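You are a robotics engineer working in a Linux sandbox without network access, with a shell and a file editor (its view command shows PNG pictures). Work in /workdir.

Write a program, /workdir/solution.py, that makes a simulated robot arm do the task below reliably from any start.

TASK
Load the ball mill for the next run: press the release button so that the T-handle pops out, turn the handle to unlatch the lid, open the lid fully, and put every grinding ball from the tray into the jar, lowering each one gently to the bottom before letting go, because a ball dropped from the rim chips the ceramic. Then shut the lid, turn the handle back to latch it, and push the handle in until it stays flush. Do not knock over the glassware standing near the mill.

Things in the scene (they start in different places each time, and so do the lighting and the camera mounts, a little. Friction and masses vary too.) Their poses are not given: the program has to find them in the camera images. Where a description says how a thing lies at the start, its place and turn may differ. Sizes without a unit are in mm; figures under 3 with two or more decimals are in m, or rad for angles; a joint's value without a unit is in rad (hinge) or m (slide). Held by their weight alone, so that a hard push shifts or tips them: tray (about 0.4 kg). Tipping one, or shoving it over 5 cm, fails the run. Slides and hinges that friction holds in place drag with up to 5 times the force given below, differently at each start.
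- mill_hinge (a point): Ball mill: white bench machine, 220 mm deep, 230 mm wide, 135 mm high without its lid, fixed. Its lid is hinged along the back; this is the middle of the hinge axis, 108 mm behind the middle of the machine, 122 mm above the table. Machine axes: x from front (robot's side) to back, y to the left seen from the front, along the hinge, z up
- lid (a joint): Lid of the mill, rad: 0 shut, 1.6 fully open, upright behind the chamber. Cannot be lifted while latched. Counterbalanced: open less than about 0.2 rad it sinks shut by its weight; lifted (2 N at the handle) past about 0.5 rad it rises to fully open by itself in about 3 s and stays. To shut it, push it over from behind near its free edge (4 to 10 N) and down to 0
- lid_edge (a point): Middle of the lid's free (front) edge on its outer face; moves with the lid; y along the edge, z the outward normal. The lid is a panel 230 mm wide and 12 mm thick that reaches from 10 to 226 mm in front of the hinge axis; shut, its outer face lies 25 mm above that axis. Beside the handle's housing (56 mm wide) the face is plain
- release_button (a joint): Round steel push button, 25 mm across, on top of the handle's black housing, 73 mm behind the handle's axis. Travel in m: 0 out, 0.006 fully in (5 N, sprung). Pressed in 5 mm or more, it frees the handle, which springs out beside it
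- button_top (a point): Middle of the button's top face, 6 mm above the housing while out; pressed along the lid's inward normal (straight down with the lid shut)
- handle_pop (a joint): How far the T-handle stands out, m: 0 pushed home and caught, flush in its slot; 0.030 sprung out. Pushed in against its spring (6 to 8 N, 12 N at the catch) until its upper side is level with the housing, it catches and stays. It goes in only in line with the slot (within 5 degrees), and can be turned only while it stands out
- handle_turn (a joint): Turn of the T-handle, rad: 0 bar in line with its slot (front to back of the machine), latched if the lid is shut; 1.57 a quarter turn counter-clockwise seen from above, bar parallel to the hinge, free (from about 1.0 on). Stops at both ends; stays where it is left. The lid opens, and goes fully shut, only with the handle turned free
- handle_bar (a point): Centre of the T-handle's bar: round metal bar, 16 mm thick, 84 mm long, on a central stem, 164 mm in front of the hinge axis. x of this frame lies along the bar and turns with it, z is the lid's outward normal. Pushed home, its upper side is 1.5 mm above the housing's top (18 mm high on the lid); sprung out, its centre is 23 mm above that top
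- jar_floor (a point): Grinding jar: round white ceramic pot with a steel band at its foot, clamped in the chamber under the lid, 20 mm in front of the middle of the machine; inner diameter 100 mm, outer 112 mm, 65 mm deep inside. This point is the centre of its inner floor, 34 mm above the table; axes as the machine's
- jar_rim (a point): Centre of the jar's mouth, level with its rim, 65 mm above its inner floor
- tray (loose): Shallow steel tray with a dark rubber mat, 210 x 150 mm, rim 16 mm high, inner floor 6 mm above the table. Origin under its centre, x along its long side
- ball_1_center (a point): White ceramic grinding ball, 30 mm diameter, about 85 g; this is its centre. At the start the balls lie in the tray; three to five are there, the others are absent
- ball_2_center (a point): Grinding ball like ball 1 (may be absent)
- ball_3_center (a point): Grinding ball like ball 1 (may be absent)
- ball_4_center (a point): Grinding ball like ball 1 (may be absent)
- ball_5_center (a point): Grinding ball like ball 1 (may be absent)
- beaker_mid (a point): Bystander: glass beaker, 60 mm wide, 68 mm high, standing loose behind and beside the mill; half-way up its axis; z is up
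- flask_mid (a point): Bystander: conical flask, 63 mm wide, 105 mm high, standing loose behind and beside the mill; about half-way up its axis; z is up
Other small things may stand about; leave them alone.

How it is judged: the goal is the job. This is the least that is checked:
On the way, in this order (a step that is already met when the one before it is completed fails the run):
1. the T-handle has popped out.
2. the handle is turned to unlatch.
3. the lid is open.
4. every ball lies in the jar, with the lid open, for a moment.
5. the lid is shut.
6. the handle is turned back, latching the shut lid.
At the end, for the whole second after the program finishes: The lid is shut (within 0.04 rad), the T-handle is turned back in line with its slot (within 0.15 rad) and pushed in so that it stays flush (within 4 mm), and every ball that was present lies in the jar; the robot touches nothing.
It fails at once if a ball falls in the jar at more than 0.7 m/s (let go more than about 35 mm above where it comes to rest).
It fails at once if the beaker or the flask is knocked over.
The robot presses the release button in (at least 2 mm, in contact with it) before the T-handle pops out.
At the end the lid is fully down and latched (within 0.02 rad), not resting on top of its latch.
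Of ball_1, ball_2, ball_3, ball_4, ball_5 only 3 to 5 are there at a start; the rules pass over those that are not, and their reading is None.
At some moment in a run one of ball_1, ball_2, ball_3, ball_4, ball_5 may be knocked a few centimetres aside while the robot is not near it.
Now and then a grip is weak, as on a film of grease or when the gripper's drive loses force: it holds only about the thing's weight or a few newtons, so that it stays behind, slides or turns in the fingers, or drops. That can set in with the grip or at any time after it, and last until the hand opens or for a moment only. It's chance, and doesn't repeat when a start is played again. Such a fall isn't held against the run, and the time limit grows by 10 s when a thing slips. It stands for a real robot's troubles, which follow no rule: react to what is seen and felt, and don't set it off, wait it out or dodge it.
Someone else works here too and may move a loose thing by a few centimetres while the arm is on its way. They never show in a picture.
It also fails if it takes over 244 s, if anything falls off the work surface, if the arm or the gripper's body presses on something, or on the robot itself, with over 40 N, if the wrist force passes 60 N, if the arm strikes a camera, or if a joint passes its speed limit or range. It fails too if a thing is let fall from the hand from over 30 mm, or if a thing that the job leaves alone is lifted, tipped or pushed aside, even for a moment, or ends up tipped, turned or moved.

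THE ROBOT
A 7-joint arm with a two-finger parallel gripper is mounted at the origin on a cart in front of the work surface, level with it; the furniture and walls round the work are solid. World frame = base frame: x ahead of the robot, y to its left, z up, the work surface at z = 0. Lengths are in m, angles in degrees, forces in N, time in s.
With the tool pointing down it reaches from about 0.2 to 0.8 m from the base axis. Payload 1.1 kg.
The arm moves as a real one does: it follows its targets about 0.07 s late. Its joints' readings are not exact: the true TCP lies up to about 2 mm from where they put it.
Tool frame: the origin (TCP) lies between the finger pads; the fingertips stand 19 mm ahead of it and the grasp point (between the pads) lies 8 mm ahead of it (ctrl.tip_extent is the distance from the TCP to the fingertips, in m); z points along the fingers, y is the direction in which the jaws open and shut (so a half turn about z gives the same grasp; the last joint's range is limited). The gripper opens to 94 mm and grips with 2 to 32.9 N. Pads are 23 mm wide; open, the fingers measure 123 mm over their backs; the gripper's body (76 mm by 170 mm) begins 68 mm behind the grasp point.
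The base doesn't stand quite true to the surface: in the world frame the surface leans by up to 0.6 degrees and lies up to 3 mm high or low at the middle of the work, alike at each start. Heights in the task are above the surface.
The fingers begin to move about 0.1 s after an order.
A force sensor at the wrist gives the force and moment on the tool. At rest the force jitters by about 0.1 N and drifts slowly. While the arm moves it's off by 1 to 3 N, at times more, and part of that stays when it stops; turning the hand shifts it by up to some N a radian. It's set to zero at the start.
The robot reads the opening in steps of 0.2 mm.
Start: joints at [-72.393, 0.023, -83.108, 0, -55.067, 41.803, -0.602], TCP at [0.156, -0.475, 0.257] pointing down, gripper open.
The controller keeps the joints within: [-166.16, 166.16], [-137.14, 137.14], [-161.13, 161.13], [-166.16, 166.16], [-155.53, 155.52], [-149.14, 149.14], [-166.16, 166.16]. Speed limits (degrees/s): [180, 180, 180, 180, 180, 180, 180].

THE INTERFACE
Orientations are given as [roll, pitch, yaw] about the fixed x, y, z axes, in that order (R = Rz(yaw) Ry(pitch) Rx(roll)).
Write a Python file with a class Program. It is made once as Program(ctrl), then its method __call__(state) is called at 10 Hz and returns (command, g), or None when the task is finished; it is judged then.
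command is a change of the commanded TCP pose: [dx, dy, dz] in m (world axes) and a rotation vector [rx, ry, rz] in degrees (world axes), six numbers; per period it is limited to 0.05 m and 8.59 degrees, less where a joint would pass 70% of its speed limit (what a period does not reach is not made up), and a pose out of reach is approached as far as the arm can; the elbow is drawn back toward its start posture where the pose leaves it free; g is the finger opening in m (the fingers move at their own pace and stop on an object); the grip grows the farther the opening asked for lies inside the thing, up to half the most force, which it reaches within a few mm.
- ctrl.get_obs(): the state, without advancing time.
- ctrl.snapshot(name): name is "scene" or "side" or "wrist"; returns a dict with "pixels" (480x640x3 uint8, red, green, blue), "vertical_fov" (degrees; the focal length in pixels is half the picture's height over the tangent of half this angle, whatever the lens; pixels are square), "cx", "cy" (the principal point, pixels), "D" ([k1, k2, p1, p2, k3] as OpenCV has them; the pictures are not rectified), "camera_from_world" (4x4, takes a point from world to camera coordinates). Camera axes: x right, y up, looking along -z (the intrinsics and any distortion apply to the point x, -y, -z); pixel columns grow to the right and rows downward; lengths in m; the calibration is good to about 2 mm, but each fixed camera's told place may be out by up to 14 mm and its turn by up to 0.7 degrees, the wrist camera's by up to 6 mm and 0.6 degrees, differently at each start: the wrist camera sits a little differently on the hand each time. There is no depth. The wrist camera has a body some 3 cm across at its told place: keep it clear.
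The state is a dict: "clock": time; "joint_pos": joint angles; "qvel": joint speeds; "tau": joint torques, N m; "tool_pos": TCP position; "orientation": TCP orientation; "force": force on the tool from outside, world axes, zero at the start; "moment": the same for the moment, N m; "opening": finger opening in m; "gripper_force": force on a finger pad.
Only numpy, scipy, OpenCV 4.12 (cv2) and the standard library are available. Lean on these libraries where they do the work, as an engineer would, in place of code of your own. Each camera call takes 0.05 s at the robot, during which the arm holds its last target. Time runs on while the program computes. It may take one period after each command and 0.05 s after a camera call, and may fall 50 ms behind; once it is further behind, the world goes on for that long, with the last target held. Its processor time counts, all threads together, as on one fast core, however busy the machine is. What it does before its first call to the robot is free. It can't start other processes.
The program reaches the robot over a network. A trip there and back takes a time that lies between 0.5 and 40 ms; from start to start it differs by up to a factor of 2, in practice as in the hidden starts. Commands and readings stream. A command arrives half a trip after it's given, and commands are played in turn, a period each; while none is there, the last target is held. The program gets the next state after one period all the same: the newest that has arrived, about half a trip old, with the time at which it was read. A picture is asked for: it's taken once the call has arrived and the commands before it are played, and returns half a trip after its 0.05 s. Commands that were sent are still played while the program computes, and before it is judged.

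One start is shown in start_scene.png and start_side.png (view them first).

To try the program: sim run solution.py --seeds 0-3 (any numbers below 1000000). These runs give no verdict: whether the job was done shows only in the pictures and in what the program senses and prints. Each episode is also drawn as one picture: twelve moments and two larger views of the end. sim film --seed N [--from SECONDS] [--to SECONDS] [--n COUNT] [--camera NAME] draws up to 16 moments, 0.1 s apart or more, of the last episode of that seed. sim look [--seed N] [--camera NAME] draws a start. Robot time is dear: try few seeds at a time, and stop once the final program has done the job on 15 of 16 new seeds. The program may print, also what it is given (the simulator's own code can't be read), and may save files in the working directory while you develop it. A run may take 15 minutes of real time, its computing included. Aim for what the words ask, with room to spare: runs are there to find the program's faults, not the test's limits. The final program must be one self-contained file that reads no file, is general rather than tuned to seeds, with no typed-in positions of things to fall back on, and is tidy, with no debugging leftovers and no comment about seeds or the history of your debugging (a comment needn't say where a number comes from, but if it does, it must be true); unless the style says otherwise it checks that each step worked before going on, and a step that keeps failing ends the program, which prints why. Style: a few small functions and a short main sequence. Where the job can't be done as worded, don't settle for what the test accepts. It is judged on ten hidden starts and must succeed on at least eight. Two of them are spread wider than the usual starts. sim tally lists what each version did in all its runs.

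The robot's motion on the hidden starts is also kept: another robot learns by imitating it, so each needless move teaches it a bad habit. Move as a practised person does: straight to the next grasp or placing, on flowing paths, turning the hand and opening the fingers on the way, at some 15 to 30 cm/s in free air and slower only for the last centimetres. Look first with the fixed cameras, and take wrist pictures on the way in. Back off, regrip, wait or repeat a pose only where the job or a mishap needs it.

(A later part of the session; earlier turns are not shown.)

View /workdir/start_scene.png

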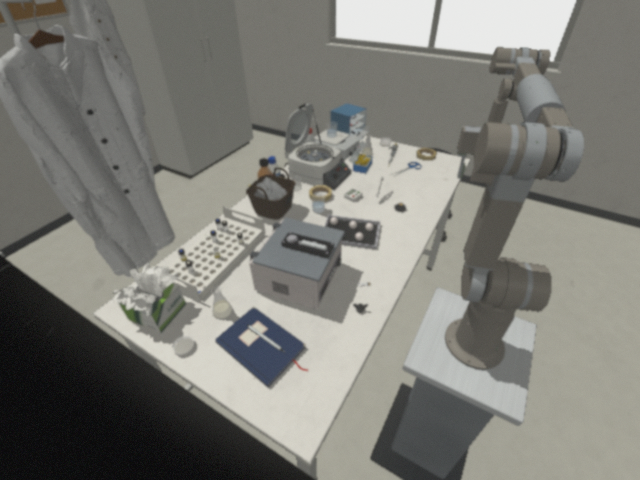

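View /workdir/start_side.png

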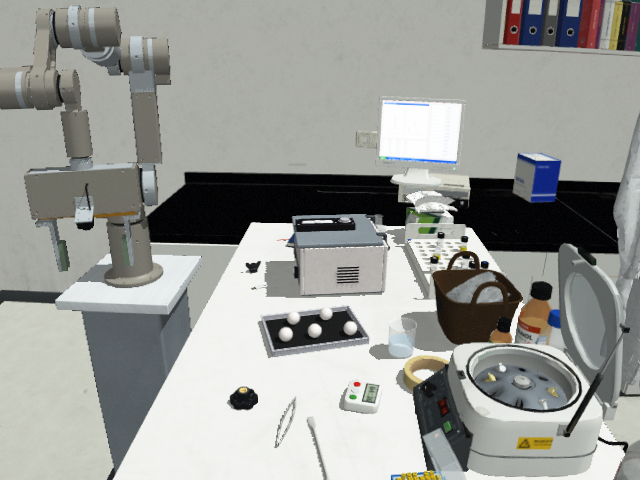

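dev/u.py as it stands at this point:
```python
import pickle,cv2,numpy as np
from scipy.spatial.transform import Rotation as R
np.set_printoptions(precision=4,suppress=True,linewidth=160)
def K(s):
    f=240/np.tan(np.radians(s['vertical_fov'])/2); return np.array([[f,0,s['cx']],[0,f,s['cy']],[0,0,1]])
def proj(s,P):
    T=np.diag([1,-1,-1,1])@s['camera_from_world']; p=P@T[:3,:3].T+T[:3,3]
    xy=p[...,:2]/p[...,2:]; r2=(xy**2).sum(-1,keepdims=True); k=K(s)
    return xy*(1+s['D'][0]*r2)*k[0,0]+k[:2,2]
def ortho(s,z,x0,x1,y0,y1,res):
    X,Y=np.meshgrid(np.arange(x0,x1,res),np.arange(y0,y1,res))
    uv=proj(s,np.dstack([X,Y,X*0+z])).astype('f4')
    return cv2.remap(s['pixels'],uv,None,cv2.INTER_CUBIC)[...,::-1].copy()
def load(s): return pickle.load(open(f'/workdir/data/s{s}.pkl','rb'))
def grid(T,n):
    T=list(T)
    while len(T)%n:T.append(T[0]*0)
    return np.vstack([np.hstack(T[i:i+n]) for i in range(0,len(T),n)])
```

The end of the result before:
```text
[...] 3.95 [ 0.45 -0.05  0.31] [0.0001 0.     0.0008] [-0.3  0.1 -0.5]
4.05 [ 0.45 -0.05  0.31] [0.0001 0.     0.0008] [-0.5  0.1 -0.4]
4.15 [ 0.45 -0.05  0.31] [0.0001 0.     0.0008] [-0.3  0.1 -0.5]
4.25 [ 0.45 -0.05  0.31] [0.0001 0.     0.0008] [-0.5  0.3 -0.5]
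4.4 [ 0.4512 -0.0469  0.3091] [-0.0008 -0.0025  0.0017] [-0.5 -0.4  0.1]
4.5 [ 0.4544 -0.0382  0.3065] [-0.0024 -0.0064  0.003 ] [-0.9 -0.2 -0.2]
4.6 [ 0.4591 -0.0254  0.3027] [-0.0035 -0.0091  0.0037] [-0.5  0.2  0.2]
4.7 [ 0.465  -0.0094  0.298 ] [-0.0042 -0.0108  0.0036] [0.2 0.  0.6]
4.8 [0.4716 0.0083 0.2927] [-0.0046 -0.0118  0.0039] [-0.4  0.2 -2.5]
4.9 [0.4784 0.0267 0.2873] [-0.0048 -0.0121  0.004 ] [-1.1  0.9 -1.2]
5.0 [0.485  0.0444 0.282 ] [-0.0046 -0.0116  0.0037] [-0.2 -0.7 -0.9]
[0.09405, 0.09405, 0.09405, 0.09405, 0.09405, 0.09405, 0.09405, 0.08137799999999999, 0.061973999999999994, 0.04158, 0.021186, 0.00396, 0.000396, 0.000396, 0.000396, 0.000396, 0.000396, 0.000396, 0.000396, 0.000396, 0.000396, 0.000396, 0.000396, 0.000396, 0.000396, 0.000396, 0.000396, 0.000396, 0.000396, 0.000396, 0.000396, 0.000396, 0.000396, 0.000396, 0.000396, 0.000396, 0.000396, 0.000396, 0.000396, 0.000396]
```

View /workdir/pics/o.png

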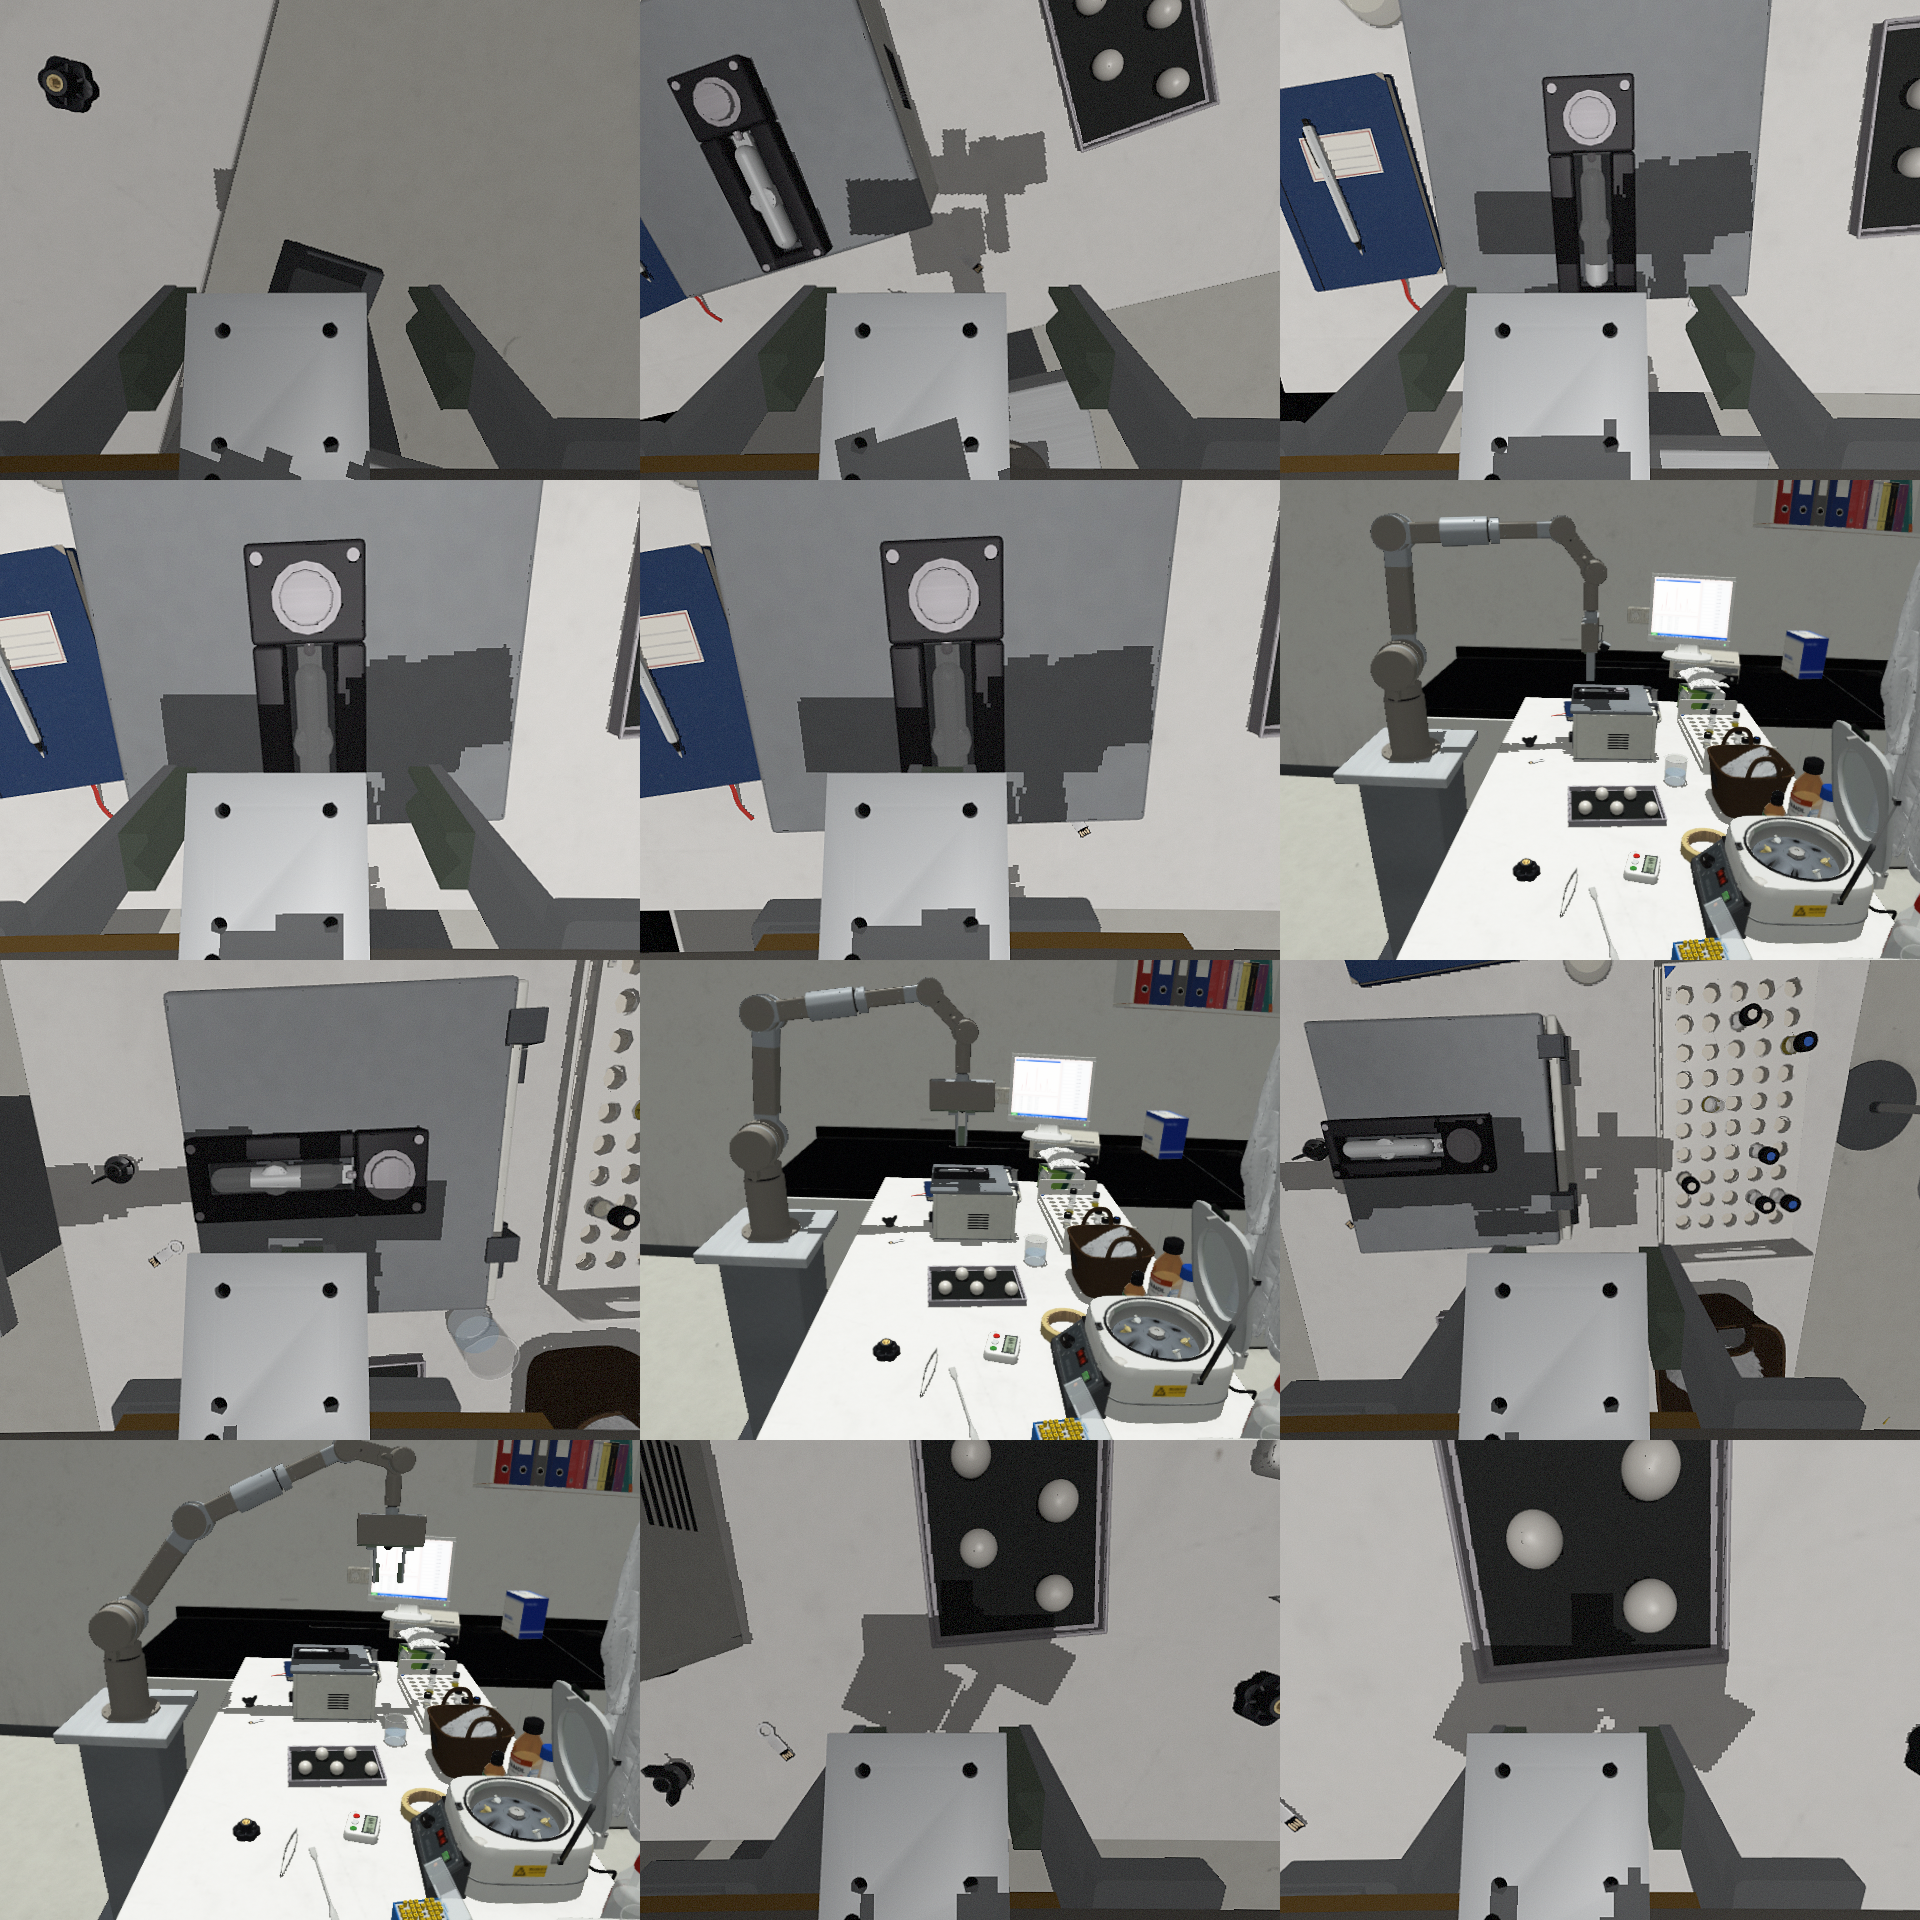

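```bash
cd /workdir/dev; cat > holes.py <<'E'
from u import *
def holes(pix):
    g=cv2.GaussianBlur(cv2.cvtColor(pix,cv2.COLOR_RGB2GRAY),(0,0),1).astype('f4')
    ratio=g/(1+cv2.morphologyEx(g,cv2.MORPH_CLOSE,cv2.getStructuringElement(cv2.MORPH_ELLIPSE,(23,23))))
    n,lab,stt,c=cv2.connectedComponentsWithStats((ratio<.8).astype('u1'))
    ok=[i for i in range(1,n) if 80<stt[i,4]<300 and 10<=stt[i,2]<=20 and 10<=stt[i,3]<=20 and 140<c[i,0]<400 and c[i,1]>260]
    return c[ok],stt[ok]
if __name__=='__main__':
  T=[]
  for s in range(16):
    p=load(s)['wrist']['pixels']; c,st=holes(p); print(s,c.round(1).tolist(),st[:,4])
    im=cv2.resize(np.clip(p[260:330,130:470,::-1]*1.6,0,255).astype('u1'),None,fx=2.8,fy=2.8,interpolation=cv2.INTER_CUBIC);T.append(im)
  cv2.imwrite('../pics/o.png',grid(T,2))
E
python3 holes.py
```

View /workdir/pics/o.png

```text
0 [[266.6, 308.2], [237.6, 349.3], [341.3, 347.9], [235.5, 460.9], [343.3, 459.3]] [ 91 208 195 195 193]
1 [[196.7, 341.3], [299.7, 340.3], [192.4, 451.6], [299.9, 450.7]] [209 204 224 216]
2 [[288.6, 306.6], [230.1, 347.0], [329.0, 347.4], [162.6, 402.9], [226.2, 453.1], [329.2, 453.6]] [117 185 193 114 209 205]
3 [[222.5, 330.4], [329.5, 329.9], [330.6, 444.3], [394.1, 449.4]] [217 221 238  97]
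4 [[281.1, 266.4], [191.3, 285.7], [229.4, 304.3], [324.7, 303.5], [163.5, 385.5], [226.9, 404.7], [326.0, 403.5]] [ 87 160 173 176  86 192 183]
5 [[235.2, 293.7], [335.3, 293.8], [163.5, 380.2], [231.6, 398.4], [335.7, 398.8]] [192 195 103 217 209]
6 [[229.5, 340.1], [339.8, 339.5], [341.6, 458.0], [226.1, 458.9]] [237 239 259 269]
7 [[311.8, 327.3], [207.5, 328.2], [203.1, 440.0], [312.5, 439.2], [161.4, 451.0], [396.0, 450.8]] [218 211 236 231 105 106]
8 [[206.9, 336.4], [310.5, 337.0], [149.9, 402.8], [201.6, 447.5], [309.8, 448.3]] [212 210  81 228 227]
9 [[273.4, 293.1], [235.0, 334.2], [340.5, 334.0], [162.8, 400.1], [231.8, 446.6], [341.6, 446.5]] [ 97 209 211  85 237 224]
10 [[207.7, 335.9], [304.0, 335.1], [204.0, 438.5], [304.1, 437.5], [391.3, 447.2], [197.5, 472.3]] [178 179 197 188 121 263]
11 [[272.8, 305.5], [234.2, 343.6], [331.0, 343.8], [140.1, 353.2], [230.9, 447.1], [331.5, 447.7], [397.2, 450.3]] [113 183 182  98 197 194  96]
12 [[216.2, 325.7], [326.7, 325.5], [150.5, 400.3], [211.9, 443.6], [327.4, 443.2], [393.0, 449.2], [374.2, 472.9]] [232 233 104 262 249 114 160]
13 [[236.5, 338.2], [343.5, 338.3], [232.9, 452.8], [344.7, 453.2]] [215 217 248 239]
14 [[269.6, 302.2], [234.1, 345.0], [337.1, 344.6], [190.1, 392.2], [230.9, 455.5], [338.4, 454.9]] [146 201 202 149 232 215]
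15 [[273.1, 284.1], [181.9, 327.6], [291.7, 327.1], [175.9, 445.1], [290.9, 444.4], [390.8, 453.0]] [ 89 229 230 257 242 108]
```

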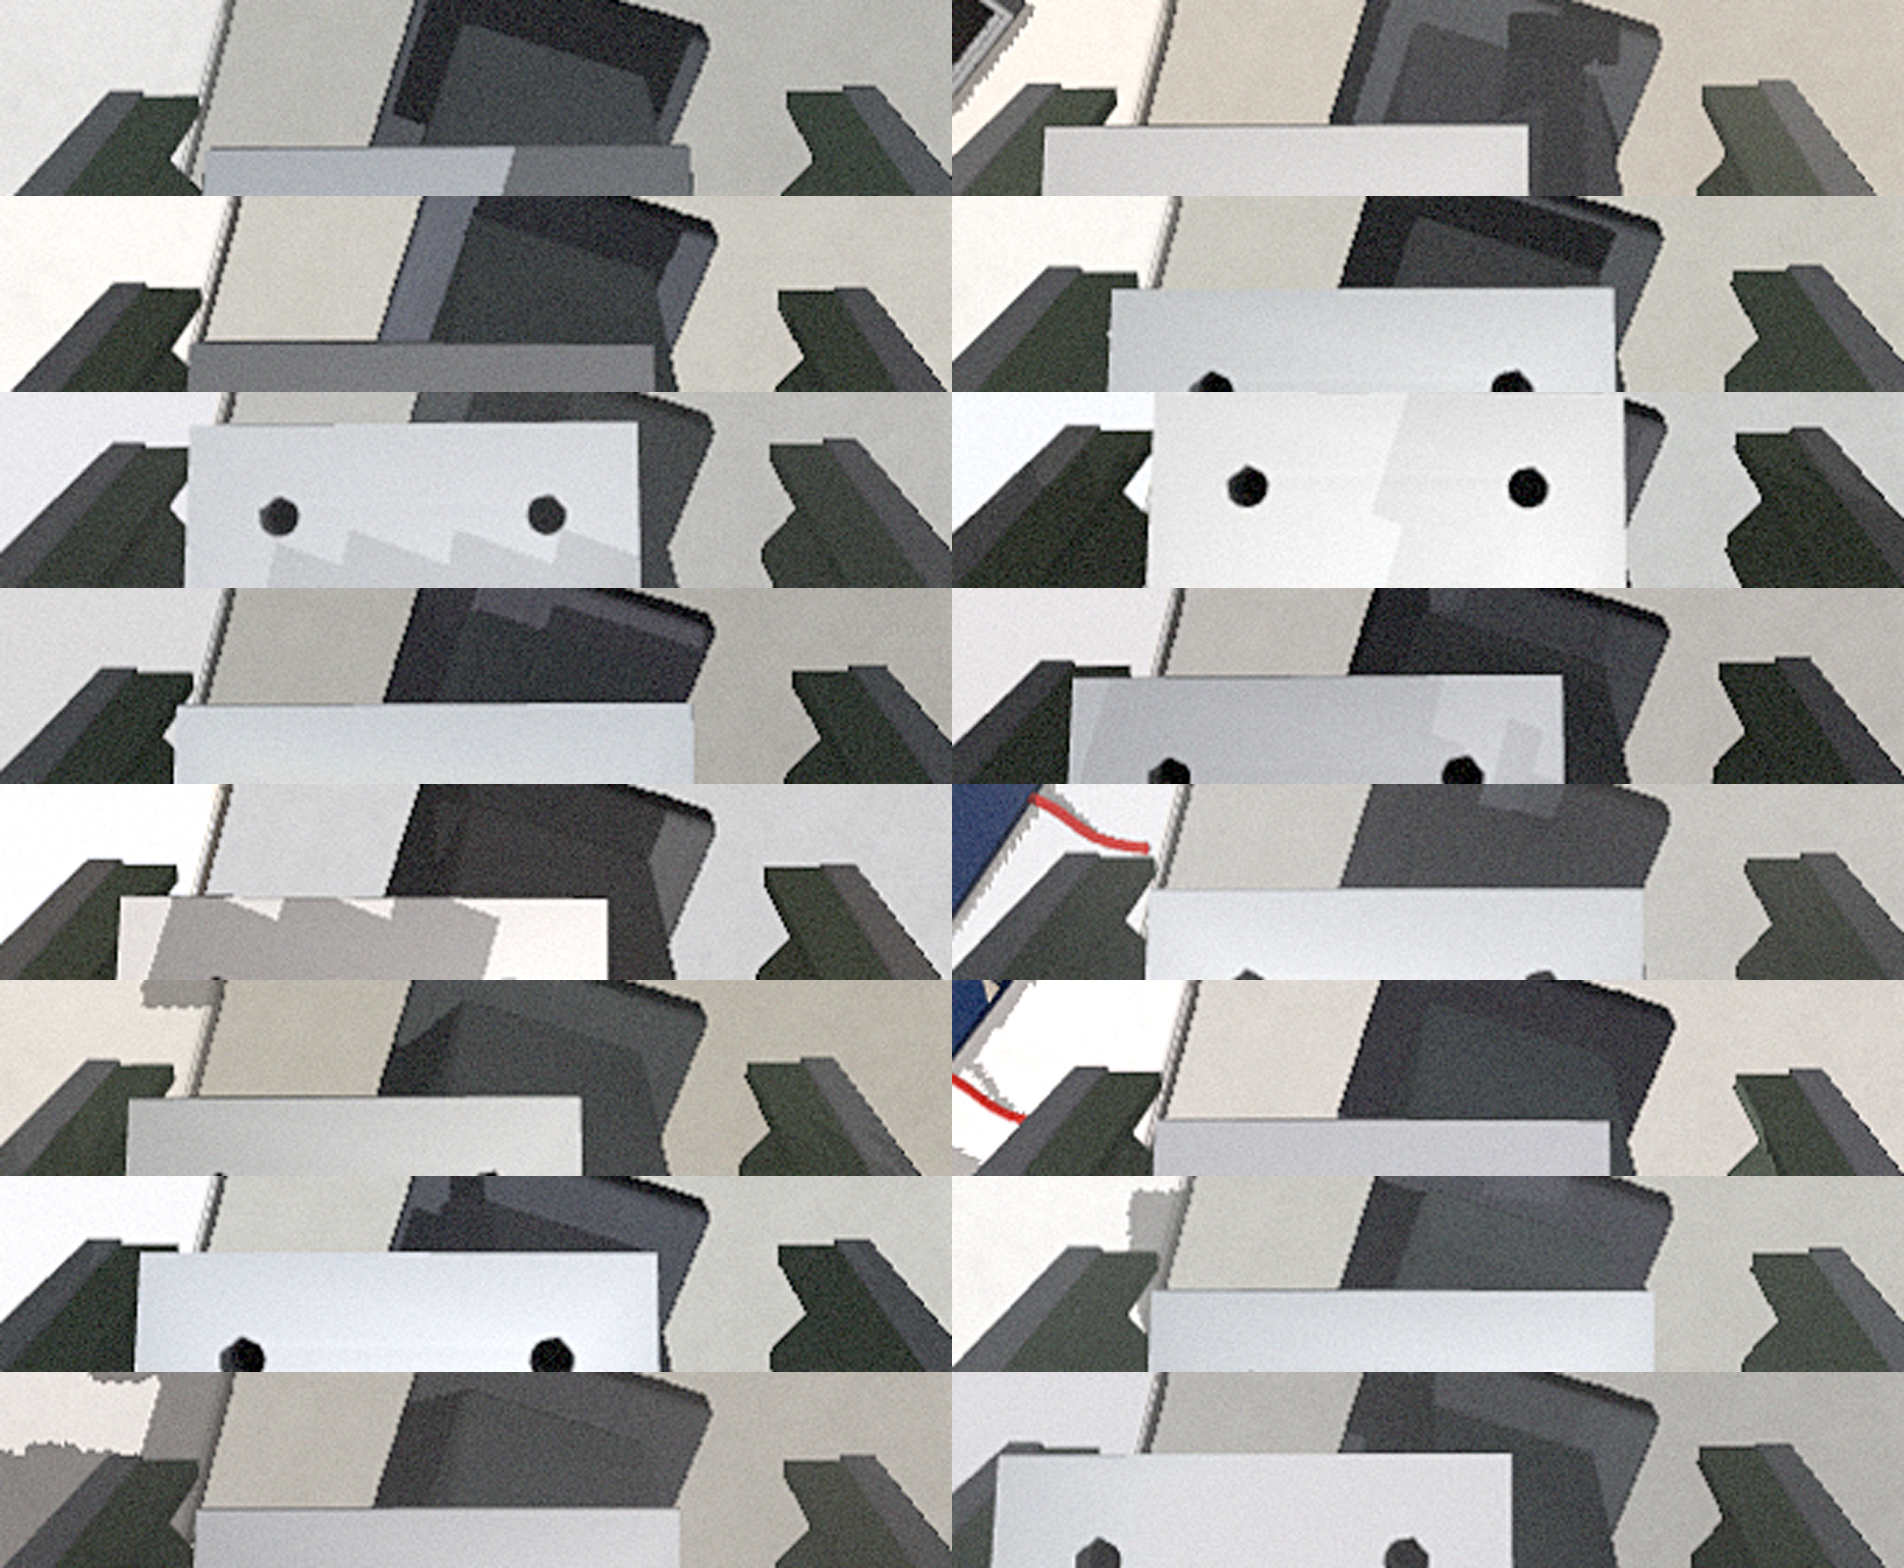

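```bash
cd /workdir/dev; cat > ba.py <<'E'
from u import *; from holes import holes
from scipy.optimize import least_squares
D=[load(s) for s in range(16)]
def gray(p): return cv2.cvtColor(p,cv2.COLOR_RGB2GRAY).astype('f4')
g0=gray(D[0]['wrist']['pixels'])
seedpts={'tipL':(169,292),'tipR':(442,291),'padR':(411,293),'cartA':(287,241),'cartB':(382,270),'knob':(56,88),'baseR':(558,427)}
def track(g,p,h=7,w=22):
    t=g0[p[1]-h:p[1]+h+1,p[0]-h:p[0]+h+1]; W=g[p[1]-h-w*2:p[1]+h+w+1,p[0]-h-w:p[0]+h+w+1]
    f=4;m=cv2.matchTemplate(cv2.resize(W,None,fx=f,fy=f),cv2.resize(t,None,fx=f,fy=f),cv2.TM_CCOEFF_NORMED)
    _,v,_,l=cv2.minMaxLoc(m); return np.array(p)+np.array(l)/f-[w,2*w],v
obs=[]
names=['h0','h1','h2','h3']+list(seedpts)
for s,d in enumerate(D):
    p=d['wrist']['pixels']; c,st=holes(p); c=c[(st[:,4]>170)&(c[:,1]<470)]
    for q in c: obs.append((s,int(q[0]>265)+2*int(q[1]>380),q))
    for n,p0 in seedpts.items():
        q,v=track(gray(p),p0)
        if v>.85: obs.append((s,names.index(n),q))
w=D[0]['wrist']; st=D[0]['st']
Tt=np.eye(4);Tt[:3,:3]=R.from_euler('xyz',st['orientation'],degrees=True).as_matrix();Tt[:3,3]=st['tool_pos']
g=pickle.load(open('../data/ex1.pkl','rb'))[1]
for d in g:
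  if d['cam']=='wrist':
    T=np.eye(4);T[:3,:3]=R.from_euler('xyz',d['st']['orientation'],degrees=True).as_matrix();T[:3,3]=d['st']['tool_pos']
    H=np.linalg.inv(d['camera_from_world']@T); print(H[:3,3]*1000,R.from_matrix(H[:3,:3]).as_euler('xyz',degrees=True))
CT=np.linalg.inv(H)
def ray(q,dep):
    v=cv2.undistortPoints(np.array([[q]],float),K(w),w['D'])[0,0]; return (H@np.r_[v[0]*dep,-v[1]*dep,-dep,1])[:3]
P0=[]
for i,n in enumerate(names):
    q=np.mean([o[2] for o in obs if o[1]==i],0)
    P0.append(ray(q,{'h':.06,'t':.165,'p':.165,'c':1.2,'k':.38,'b':.09}[n[0]]))
P0=np.array(P0); N=len(names)
def cam(e):
    E=np.eye(4);E[:3,:3]=R.from_rotvec(e[3:]).as_matrix();E[:3,3]=e[:3]; return dict(w,camera_from_world=E@CT)
def res(x):
    P=x[:3*N].reshape(-1,3);E=x[3*N:].reshape(-1,6);C=[cam(e) for e in E]
    r=[(proj(C[s],P[i])-q)/.4 for s,i,q in obs]
    r+=[(E/[.003,.003,.003,.004,.004,.004]).ravel()]
    r+=[np.array([P[4,1]+P[5,1],P[4,0]-P[5,0],P[4,2]-P[5,2],P[4,2]-.019,(abs(P[6,1])-.047)*.3])/.0002]
    return np.concatenate(r)
o=least_squares(res,np.r_[P0.ravel(),np.zeros(96)],loss='soft_l1',x_scale='jac')
P=o.x[:3*N].reshape(-1,3);E=o.x[3*N:].reshape(-1,6)
for i,n in enumerate(names): print(n,(P[i]*1000).round(2),np.round([np.linalg.norm(proj(cam(E[s]),P[i])-q) for s,j,q in obs if j==i],1))
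print(np.c_[E[:,:3]*1000,np.degrees(E[:,3:])].round(2)); print(E.mean(0))
pickle.dump((P,E),open('../data/ba.pkl','wb'))
E
python3 ba.py
```

```text
[ -79.982    -6.7113 -133.0378] [163.0293  -0.0831 -90.0224]
[ -79.9875   -6.7073 -133.0222] [163.0281  -0.082  -90.0225]
[ -79.9124   -6.7279 -132.9942] [163.0023  -0.078  -90.017 ]
[ -79.9919   -6.7004 -133.0522] [163.0279  -0.0829 -90.0217]
[ -79.9875   -6.6967 -133.0288] [163.0294  -0.0827 -90.0242]
[ -79.9679   -6.6762 -132.9338] [163.0245  -0.0917 -90.0239]
[ -79.9988   -6.8848 -133.2248] [163.0303  -0.0429 -90.0237]
[ -80.039    -6.7211 -133.0618] [163.0354  -0.0822 -90.0229]
[ -79.9572   -6.6924 -133.0095] [163.0181  -0.0892 -90.022 ]
h0 [-49.04   7.56 -83.04] [0.3 0.1 0.1 0.1 0.1 0.1 0.2 0.2 0.2 0.1 0.1 0.1 0.2 0.1 0.2 0.2]
h1 [-49.11  -8.31 -83.03] [0.2 0.1 0.2 0.1 0.1 0.3 0.1 0.  0.3 0.2 0.1 0.2 0.2 0.2 0.2 0.2]
h2 [-34.57   7.52 -89.5 ] [0.4 0.  0.1 0.1 0.3 0.2 0.1 0.3 0.  0.1 0.2 0.1 0.1 0.1 0.3]
h3 [-34.67  -8.39 -89.53] [0.3 0.2 0.2 0.3 0.2 0.4 0.2 0.1 0.3 0.1 0.1 0.2 0.3 0.1 0.2 0.2]
tipL [-9.98 61.23 18.99] [0.1 0.2 0.2 0.1 0.3 0.3 0.1 0.1 0.1 0.6 0.2 0.3 0.1 0.1 0.3]
tipR [ -9.84 -61.21  18.93] [0.3 0.4 0.4 0.2 0.4 0.2 0.9 0.2 0.6 0.4 0.2 0.6 0.2 0.5 0.2 0.6]
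padR [ -9.04 -47.28  18.64] [0.3 0.1 0.4 0.3 0.3 0.7 0.1 0.1 0.4 0.1 0.5 0.1 0.2 0.4 0.3 0.4]
cartA [ 321.34   97.95 1131.7 ] [0.1 0.3 0.2 0.5 0.1 0.1 0.2 0.1 0.1 0.3 0.1 0.1 0.1 0.3 0.2 0. ]
cartB [ 467.28 -265.7  1210.03] [0.1 0.1 0.1 0.2 0.1 0.1 0.3 0.3 0.2 0.3 0.3 0.2 0.1 0.1 0.1 0.2]
knob [-113.39  237.49  242.29] [0.1 0.1 0.1 0.1 0.1 0.4 0.  0.1 0.1]
baseR [-15.44 -59.67 -63.62] [0.5 0.6 0.4 1.2 2.6 0.4 0.3 0.6 0.3 0.6 0.5 0.5 0.3 2.1]
[[ 2.32 -2.25  0.29 -0.05  0.34  0.25]
 [-4.33 -1.16 -0.12 -0.08  0.06  0.15]
 [ 0.08 -2.97 -2.19  0.06 -0.25 -0.33]
 [ 0.34  0.98  2.02 -0.05  0.2   0.03]
 [-0.52  3.72 -4.56 -0.07 -0.04  0.3 ]
 [ 1.21  5.53 -1.76  0.16 -0.01 -0.23]
 [ 1.65  0.05  3.63 -0.11  0.08  0.07]
 [-2.78  1.29  0.84 -0.27 -0.25  0.25]
 [-2.8  -0.43  0.61 -0.03 -0.25 -0.38]
 [ 1.69 -0.3   1.37  0.41 -0.15 -0.07]
 [-3.65 -1.58 -4.08  0.07  0.2   0.06]
 [ 0.14 -2.62 -3.45 -0.08 -0.53 -0.19]
 [-0.04  1.95  3.66  0.03  0.24 -0.15]
 [ 1.99 -0.7   2.34  0.43 -0.3  -0.21]
 [ 1.62 -1.95  0.12  0.15  0.16 -0.11]
 [-5.14  2.16  3.35 -0.43  0.2  -0.01]]
[-0.0005  0.0001  0.0001  0.0001 -0.0003 -0.0006]
```

```bash
cd /workdir/dev; cat > o2.py <<'E'
from u import *
P,E=pickle.load(open('../data/ba.pkl','rb'));e=E[3]
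M=np.eye(4);M[:3,:3]=R.from_rotvec(e[3:]).as_matrix();M[:3,3]=e[:3]
g=pickle.load(open('../data/ex1.pkl','rb'))[1]
T=[]
for i in (1,2,6,8):
    d=dict(g[i]);d['camera_from_world']=M@d['camera_from_world']
    o=ortho(d,.165,.41,.71,-.04,.21,.000333)
    T.append((255*(o/255)**.55).astype('u1'))
cv2.imwrite('../pics/o.png',grid(T,2))
E
python3 o2.py
```

View /workdir/pics/o.png

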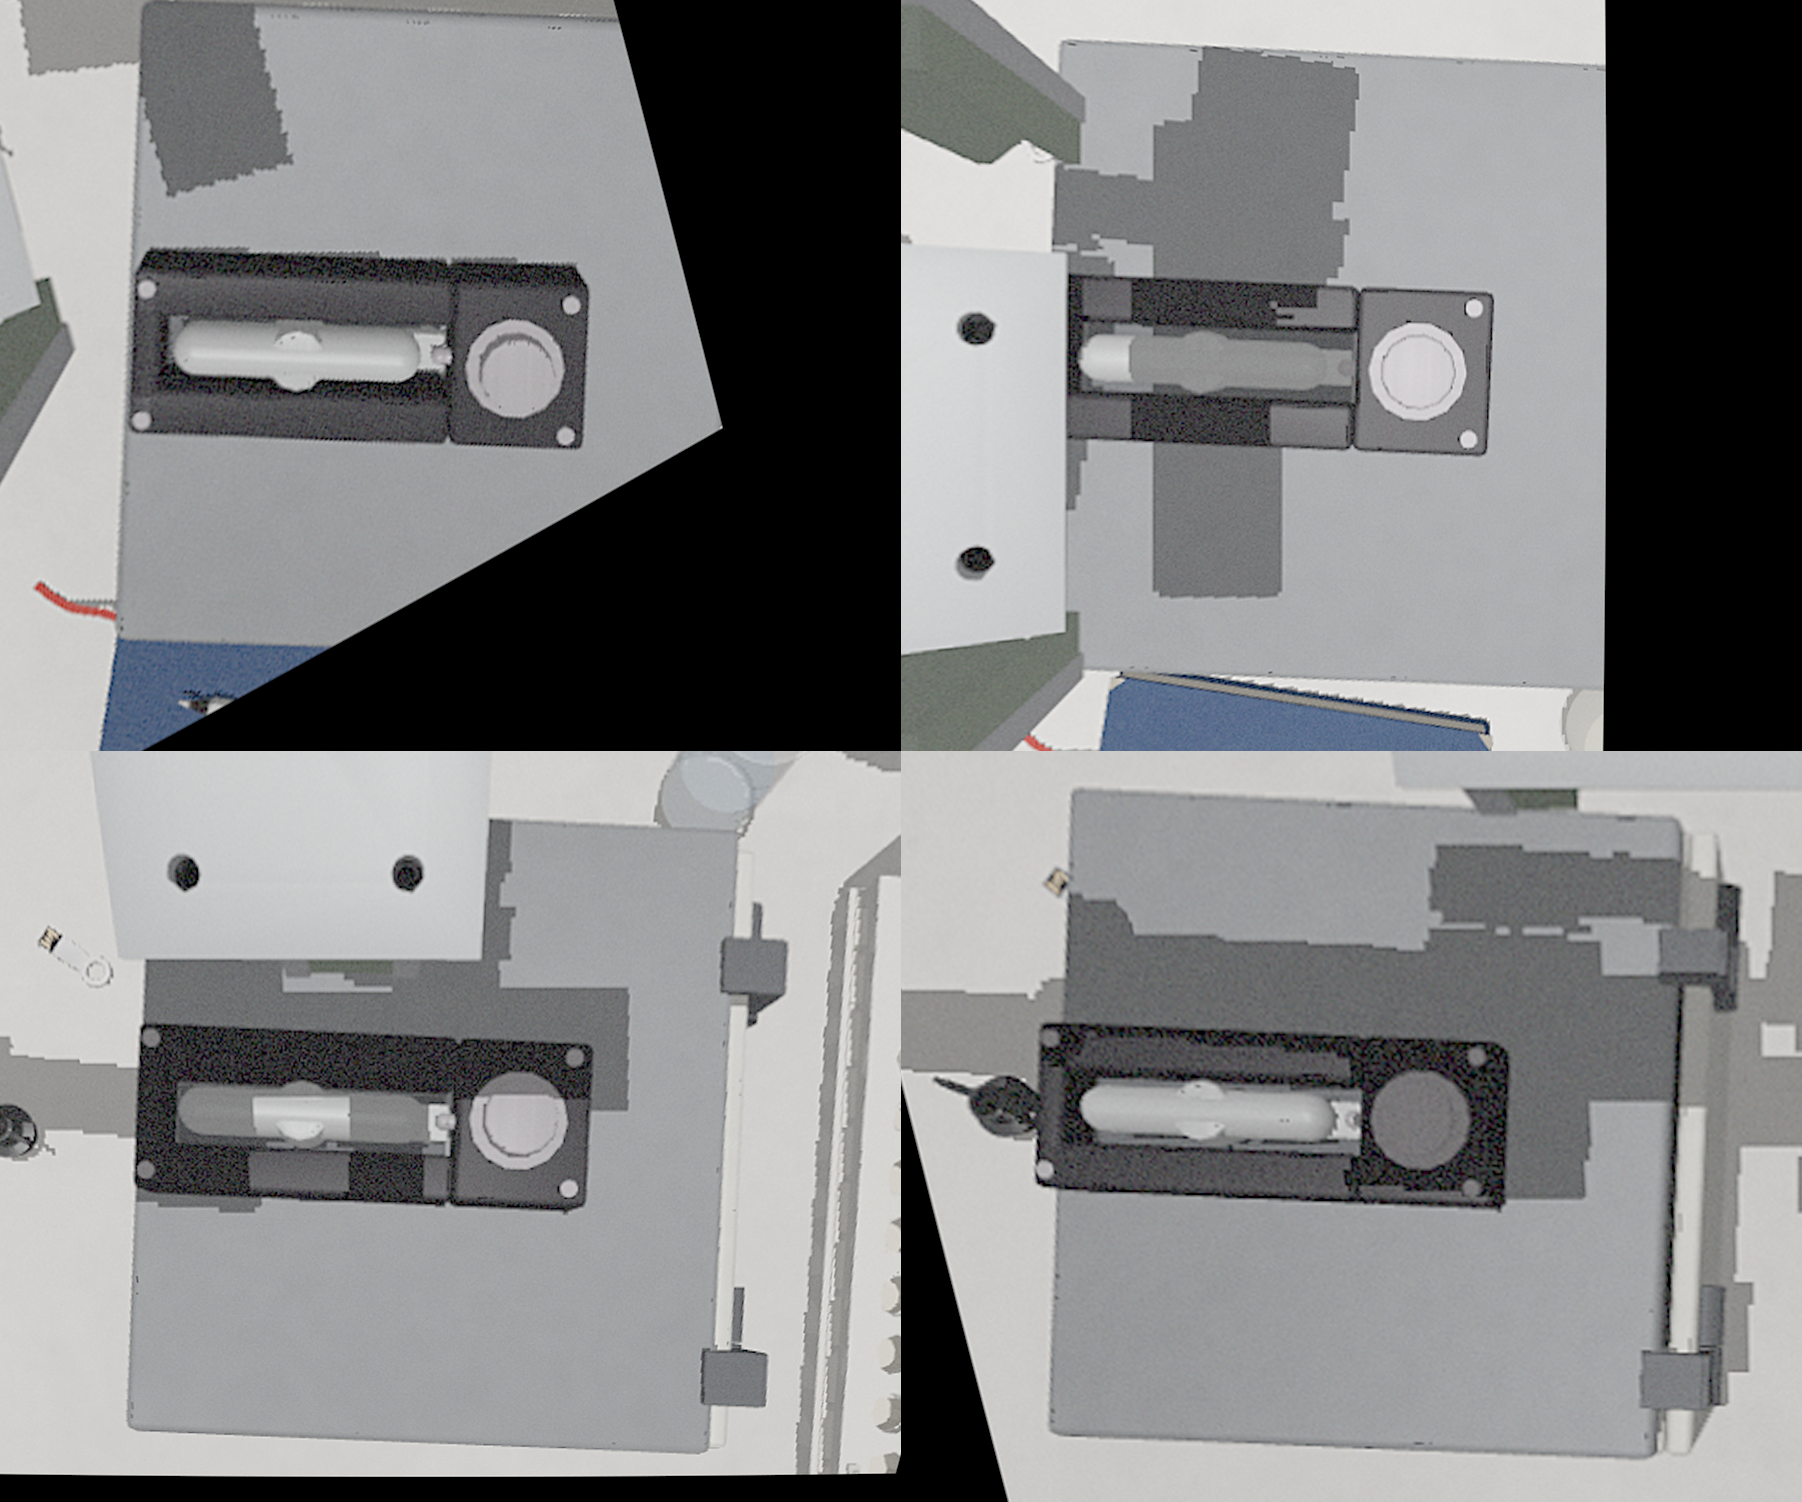

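```bash
cd /workdir; cat > dev/core.py <<'E'
from collections import deque
from itertools import combinations

import cv2
import numpy as np
from scipy.optimize import least_squares
from scipy.spatial.transform import Rotation

cv2.setNumThreads(1)

PERIOD = 0.1
TIP = 0.019
HOLES = np.array([[-49.04, 7.56, -83.04], [-49.11, -8.31, -83.03],
                  [-34.57, 7.52, -89.50], [-34.67, -8.39, -89.53]]) / 1000
HINGE = np.array([0.108, 0.0, 0.122])
HOUSING_TOP = 0.165
BUTTON = np.array([0.017, 0.0, 0.171])
BAR_OUT = np.array([-0.056, 0.0, 0.188])
SCREWS = np.array([[x, y, HOUSING_TOP + .0005] for x in (-0.1068, 0.0348) for y in (-0.022, 0.022)])
FAST, BRISK, SLOW, CREEP = 0.26, 0.15, 0.06, 0.02
UP = np.array([0.0, 0.0, 1.0])

class Failure(Exception):
    pass

def rigid(rotation, shift):
    matrix = np.eye(4)
    matrix[:3, :3], matrix[:3, 3] = rotation.as_matrix(), shift
    return matrix

def about_z(degrees):
    return Rotation.from_euler("z", degrees, degrees=True)

class View:
    def __init__(self, shot, correction=np.eye(4)):
        self.shot=shot
        self.rgb = shot["pixels"]
        self.gray = cv2.cvtColor(self.rgb, cv2.COLOR_RGB2GRAY).astype(np.float32)
        self.focal = len(self.rgb) / 2 / np.tan(np.radians(shot["vertical_fov"]) / 2)
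        self.K = np.array([[self.focal, 0, shot["cx"]], [0, self.focal, shot["cy"]], [0, 0, 1]])
        self.D = np.asarray(shot["D"], float)
        self.from_world = correction @ np.diag([1, -1, -1, 1]) @ shot["camera_from_world"]
        self.eye = np.linalg.inv(self.from_world)[:3, 3]

    def project(self, points):
        local = points @ self.from_world[:3, :3].T + self.from_world[:3, 3]
        xy = local[..., :2] / local[..., 2:]
        r2 = np.minimum((xy ** 2).sum(-1, keepdims=True), 2)
        return xy * (1 + self.D[0] * r2) * self.focal + self.K[:2, 2]

    def on_plane(self, pixel, height):
        xy = cv2.undistortPoints(np.array([[pixel]], float), self.K, self.D).ravel()
        ray = self.from_world[:3, :3].T @ np.r_[xy, 1]
        return self.eye + ray * (height - self.eye[2]) / ray[2]

    def plan(self, centre, half, step, image=None):
        offsets = np.arange(-round(half / step), round(half / step) + 1) * step
        grid = np.dstack([*np.meshgrid(offsets, offsets), np.zeros((len(offsets),) * 2)]) + centre
        return cv2.remap(self.gray if image is None else image, self.project(grid).astype(np.float32), None, cv2.INTER_LINEAR, borderMode=cv2.BORDER_REPLICATE)

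def tool_matrix(state):
    return rigid(Rotation.from_euler("xyz", state["orientation"], degrees=True), state["tool_pos"])

def calibrate_wrist(shot, state):
    view = View(shot)
    gray = cv2.GaussianBlur(view.gray, (0, 0), 1)
    plate = cv2.morphologyEx(gray, cv2.MORPH_CLOSE, cv2.getStructuringElement(cv2.MORPH_ELLIPSE, (23, 23)))
    _, _, stats, spots = cv2.connectedComponentsWithStats((gray < 0.8 * plate).astype(np.uint8))
    spots = spots[(stats[:, 4] > 130) & (stats[:, 4] < 330) & (stats[:, 2:4].max(1) <= 21)]
    tool = tool_matrix(state)
    holes = HOLES @ tool[:3, :3].T + tool[:3, 3]
    told = view.from_world
    nominal = view.project(holes)
    def matches(shift):
        gaps = np.linalg.norm((nominal + shift)[:, None] - spots, axis=2)
        return [(i, gaps[i].argmin()) for i in range(4) if gaps[i].min() < 22]
    shifts = [s - n for s in spots for n in nominal if np.linalg.norm(s - n) < 70]
    pairs = np.array(max(map(matches, shifts), key=len, default=[]))
    if len(pairs) < 3:
        raise Failure("holes")
    def correction(x):
        return rigid(Rotation.from_rotvec(x[3:] * 0.004), x[:3] * 0.003)
    def misfit(x):
        view.from_world = correction(x) @ told
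        return np.r_[(view.project(holes[pairs[:, 0]]) - spots[pairs[:, 1]]).ravel() / 0.3, x]
    return correction(least_squares(misfit, np.zeros(6), loss="soft_l1").x)

class Mill:
    def __init__(self, origin, yaw):
        self.origin, self.yaw, self.turn = np.array(origin, float), yaw, about_z(yaw)
    def at(self, point):
        return self.origin + self.turn.apply(point)
    def on_lid(self, point, angle):
        return self.at(HINGE + Rotation.from_rotvec([0, angle, 0]).apply(point - HINGE))

def best_match(plan, pattern, yaws):
    middle = (np.array(plan.shape[::-1]) - 1) / 2
    found = []
    for yaw in yaws:
        warp = cv2.getRotationMatrix2D(tuple(middle), float(yaw), 1)
        turned = cv2.warpAffine(plan, warp, plan.shape[::-1], borderMode=cv2.BORDER_REPLICATE)
        _, score, _, corner = cv2.minMaxLoc(cv2.matchTemplate(turned, pattern, cv2.TM_CCOEFF_NORMED))
        offset = corner + (np.array(pattern.shape[::-1]) - 1) / 2 - middle
        found.append((score, about_z(yaw).apply([*offset, 0]), yaw))
    return max(found, key=lambda f: f[0])

def match_housing(view, centre, half, step, yaws):
    x, y = np.meshgrid(np.arange(-0.118, 0.081, step), np.arange(-0.06, 0.061, step))
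    pattern = np.full(x.shape, 0.6, np.float32)
    pattern[(abs(x + 0.036) < 0.076) & (abs(y) < 0.03)] = 0
    pattern[(abs(x - BAR_OUT[0]) < 0.042) & (abs(y) < 0.009)] = 0.9
    pattern[np.hypot(x - BUTTON[0], y) < 0.016] = 0.8
    plan = view.plan([*centre[:2], HOUSING_TOP], half, step, np.log(cv2.blur(view.gray, (3, 3)) + 15))
    score, offset, yaw = best_match(plan, cv2.GaussianBlur(pattern, (0, 0), 1), yaws)
    return Mill([*centre[:2], 0] + offset * step - about_z(yaw).apply([x.mean(), y.mean(), 0]), yaw), score

def refine_mill(view, rough):
    rough, score = match_housing(view, rough.origin, 0.16, 0.002, rough.yaw + np.arange(-6, 7, 1.5))
    step = 0.0004
    dot = cv2.GaussianBlur(cv2.circle(np.zeros((25, 25), np.float32), (12, 12), 7, 1, -1), (0, 0), 1.5)
    seen = []
    for screw in SCREWS:
        patch = view.plan(rough.at(screw), 30 * step, step, np.log(view.gray + 15))
        _, s, _, corner = cv2.minMaxLoc(cv2.matchTemplate(patch, dot, cv2.TM_CCOEFF_NORMED))
        if s > 0.6:
            seen.append((screw, view.project(rough.at(screw) + np.r_[np.array(corner) - 18, 0] * step)))
    if len(seen) < 3:
        return None
    screws, pixels = map(np.array, zip(*seen))
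    fit = least_squares(lambda p: np.r_[(view.project(Mill(p[:3], p[3]).at(screws)) - pixels).ravel(), p[2] / 0.005],
                        np.r_[rough.origin, rough.yaw], x_scale=[.001, .001, .001, .5])
    print("refine",round(score,2),len(seen),fit.x.round(4),abs(fit.fun).max().round(2))
    return Mill(fit.x[:3], fit.x[3]) if abs(fit.fun).max() < 2.5 else None

class Arm:
    SMOOTHING = np.array([1, 2, 3, 3, 2, 1]) / 12
    def __init__(self, ctrl):
        self.ctrl = ctrl
        self.state = ctrl.get_obs()
        self.goal = np.r_[self.state["tool_pos"] - TIP * UP, self.state["orientation"][2] % 360, 0]
        self.recent = deque([self.goal] * len(self.SMOOTHING), len(self.SMOOTHING))
        self.sent = self.state["tool_pos"], Rotation.from_euler("xyz", self.state["orientation"], degrees=True)
        self.opening = self.state["opening"]
        self.tilt_axis = np.array([0, 1., 0])
        self.give = np.zeros(3)
        self.correction = np.eye(4)

    @property
    def tip(self):
        return (tool_matrix(self.state) @ [0, 0, TIP, 1])[:3]
    @property
    def force(self):
        return self.state["force"]

    def look(self, camera="wrist"):
        return View(self.ctrl.snapshot(camera), self.correction if camera == "wrist" else np.eye(4))

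    def step(self):
        self.recent.append(self.goal)
        pose = self.SMOOTHING @ self.recent
        turn = Rotation.from_rotvec(self.tilt_axis * pose[4], degrees=True) * Rotation.from_euler("xyz", [180, 0, pose[3]], degrees=True)
        place = pose[:3] + self.give - turn.apply([0, 0, TIP])
        change = np.r_[place - self.sent[0], (turn * self.sent[1].inv()).as_rotvec(degrees=True)]
        self.sent = place, turn
        yield change, self.opening

    def wait(self, seconds):
        for _ in range(round(seconds / PERIOD)):
            yield from self.step()

    def settle(self):
        yield from self.wait(0.6)

    def halt(self):
        self.goal = self.SMOOTHING @ self.recent
        self.recent.extend([self.goal] * len(self.SMOOTHING))

    def go(self, place, speed=FAST, yaw=None, tilt=0):
        start = self.goal
        end = np.r_[place, start[3] if yaw is None else yaw, tilt]
        seconds = max(np.linalg.norm(end[:3] - start[:3]) / speed, np.linalg.norm(end[3:] - start[3:]) / 70)
        for share in np.linspace(0, 1, max(1, round(seconds / PERIOD)) + 1)[1:]:
            self.goal = start + share * (end - start)
            yield from self.step()
E
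cat > dev/tail.py <<'E'

import pickle as _pk
class _Spy:
    def __init__(s,c): s.c=c; s.pics=[]; s.tip_extent=c.tip_extent
    def get_obs(s): return s.c.get_obs()
    def snapshot(s,n):
        d=s.c.snapshot(n); s.pics.append(dict(d,cam=n,st=s.c.get_obs())); return d
_P=Program
class Program(_P):
    def __init__(s,c):
        s.spy=_Spy(c); s.log=[]; super().__init__(s.spy)
    def __call__(s,st):
        try: r=super().__call__(st)
        except Exception:
            import traceback; print(traceback.format_exc()); r=None
        names=[];g=s.steps
        while g is not None and hasattr(g,'gi_code'): names.append(g.gi_code.co_name); g=g.gi_yieldfrom
        s.log.append(dict(st,cmd=s.arm.sent[0].copy(),g=s.arm.opening,tip=s.arm.tip,where='/'.join(names[1:]),give=s.arm.give.copy()))
        if r is None:
            tag="%.5f"%abs([p for p in s.spy.pics if p['cam']=='scene'][0]['camera_from_world'][0][3])
            _pk.dump((s.log,s.spy.pics,s.arm.correction,(s.mill.origin,s.mill.yaw) if hasattr(s,'mill') else None),open(f'/workdir/data/run_{tag}.pkl','wb')); print('TAG',tag)
        return r
E
cat > dev/run.sh <<'E'
#!/bin/bash
# usage: run.sh seeds files...
cd /workdir; S=$1; shift; cat "$@" dev/tail.py > dev/logged.py
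sim run dev/logged.py --seeds $S > data/out.txt 2>&1
awk '/^seed [0-9]+:/{s=$2; sub(":","",s)} /TAG/{system("mv data/run_"$2".pkl data/r"s".pkl")}' data/out.txt
grep -v TAG data/out.txt
E
chmod +x dev/run.sh
cat > dev/t1.py <<'E'
from u import *; from core import *; import time
P,E=pickle.load(open('../data/ba.pkl','rb'))
for s in range(16):
    d=load(s); t=time.time(); C=calibrate_wrist(d['wrist'],d['st']); t1=time.time()
    M=np.eye(4);M[:3,:3]=R.from_rotvec(E[s,3:]).as_matrix();M[:3,3]=E[s,:3];F=np.diag([1,-1,-1,1]);M=F@M@F
    p=np.array([0,0,.25,1])
    m,sc=match_housing(View(d['scene']),[.5,0],.42,.004,np.arange(-45,46,3))
    print(s,((C-M)@p*1000)[:3].round(1),round(t1-t,3),m.origin,m.yaw,round(sc,2),round(time.time()-t1,3))
E
cd dev; python3 t1.py
```

```text
0 [ 0.7 -0.2  0.1] 0.072 [0.5935 0.0785 0.    ] -15 0.9 0.063
1 [ 0.1 -0.3 -0.1] 0.056 [0.5763 0.0162 0.    ] 12 0.74 0.06
2 [-0.5  0.3  0.2] 0.047 [0.5259 0.0354 0.    ] -12 0.88 0.058
3 [ 0.7 -0.2 -0.1] 0.049 [0.5651 0.0955 0.    ] 3 0.84 0.061
4 [-0.3 -0.4 -0. ] 0.049 [ 0.5651 -0.0302  0.    ] -12 0.83 0.059
5 [ 0.2  0.4 -0.1] 0.047 [ 0.5847 -0.0169  0.    ] -6 0.73 0.058
6 [ 0.1 -0.4 -0.1] 0.049 [0.6029 0.0146 0.    ] -3 0.8 0.06
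7 [-0.8 -0.7 -0.1] 0.048 [0.5717 0.0818 0.    ] -9 0.86 0.058
8 [-0.5 -0.   0.2] 0.053 [0.6178 0.0084 0.    ] 6 0.74 0.058
9 [-0.3  1.2  0.2] 0.044 [0.5691 0.011  0.    ] 9 0.74 0.057
10 [ 0.4  0.2 -0. ] 0.026 [0.5488 0.0469 0.    ] -12 0.83 0.036
11 [-1.3 -0.2  0.2] 0.044 [ 0.5248 -0.0853  0.    ] -15 0.8 0.055
12 [ 0.8 -0.1 -0.2] 0.048 [0.5854 0.0148 0.    ] -9 0.75 0.056
13 [-0.6  1.4  0.2] 0.045 [0.5492 0.0165 0.    ] -9 0.81 0.056
14 [0.4 0.4 0.1] 0.043 [ 0.5665 -0.0145  0.    ] 12 0.76 0.058
15 [ 0.6 -1.3 -0.1] 0.049 [ 0.5836 -0.0514  0.    ] -15 0.76 0.057
```

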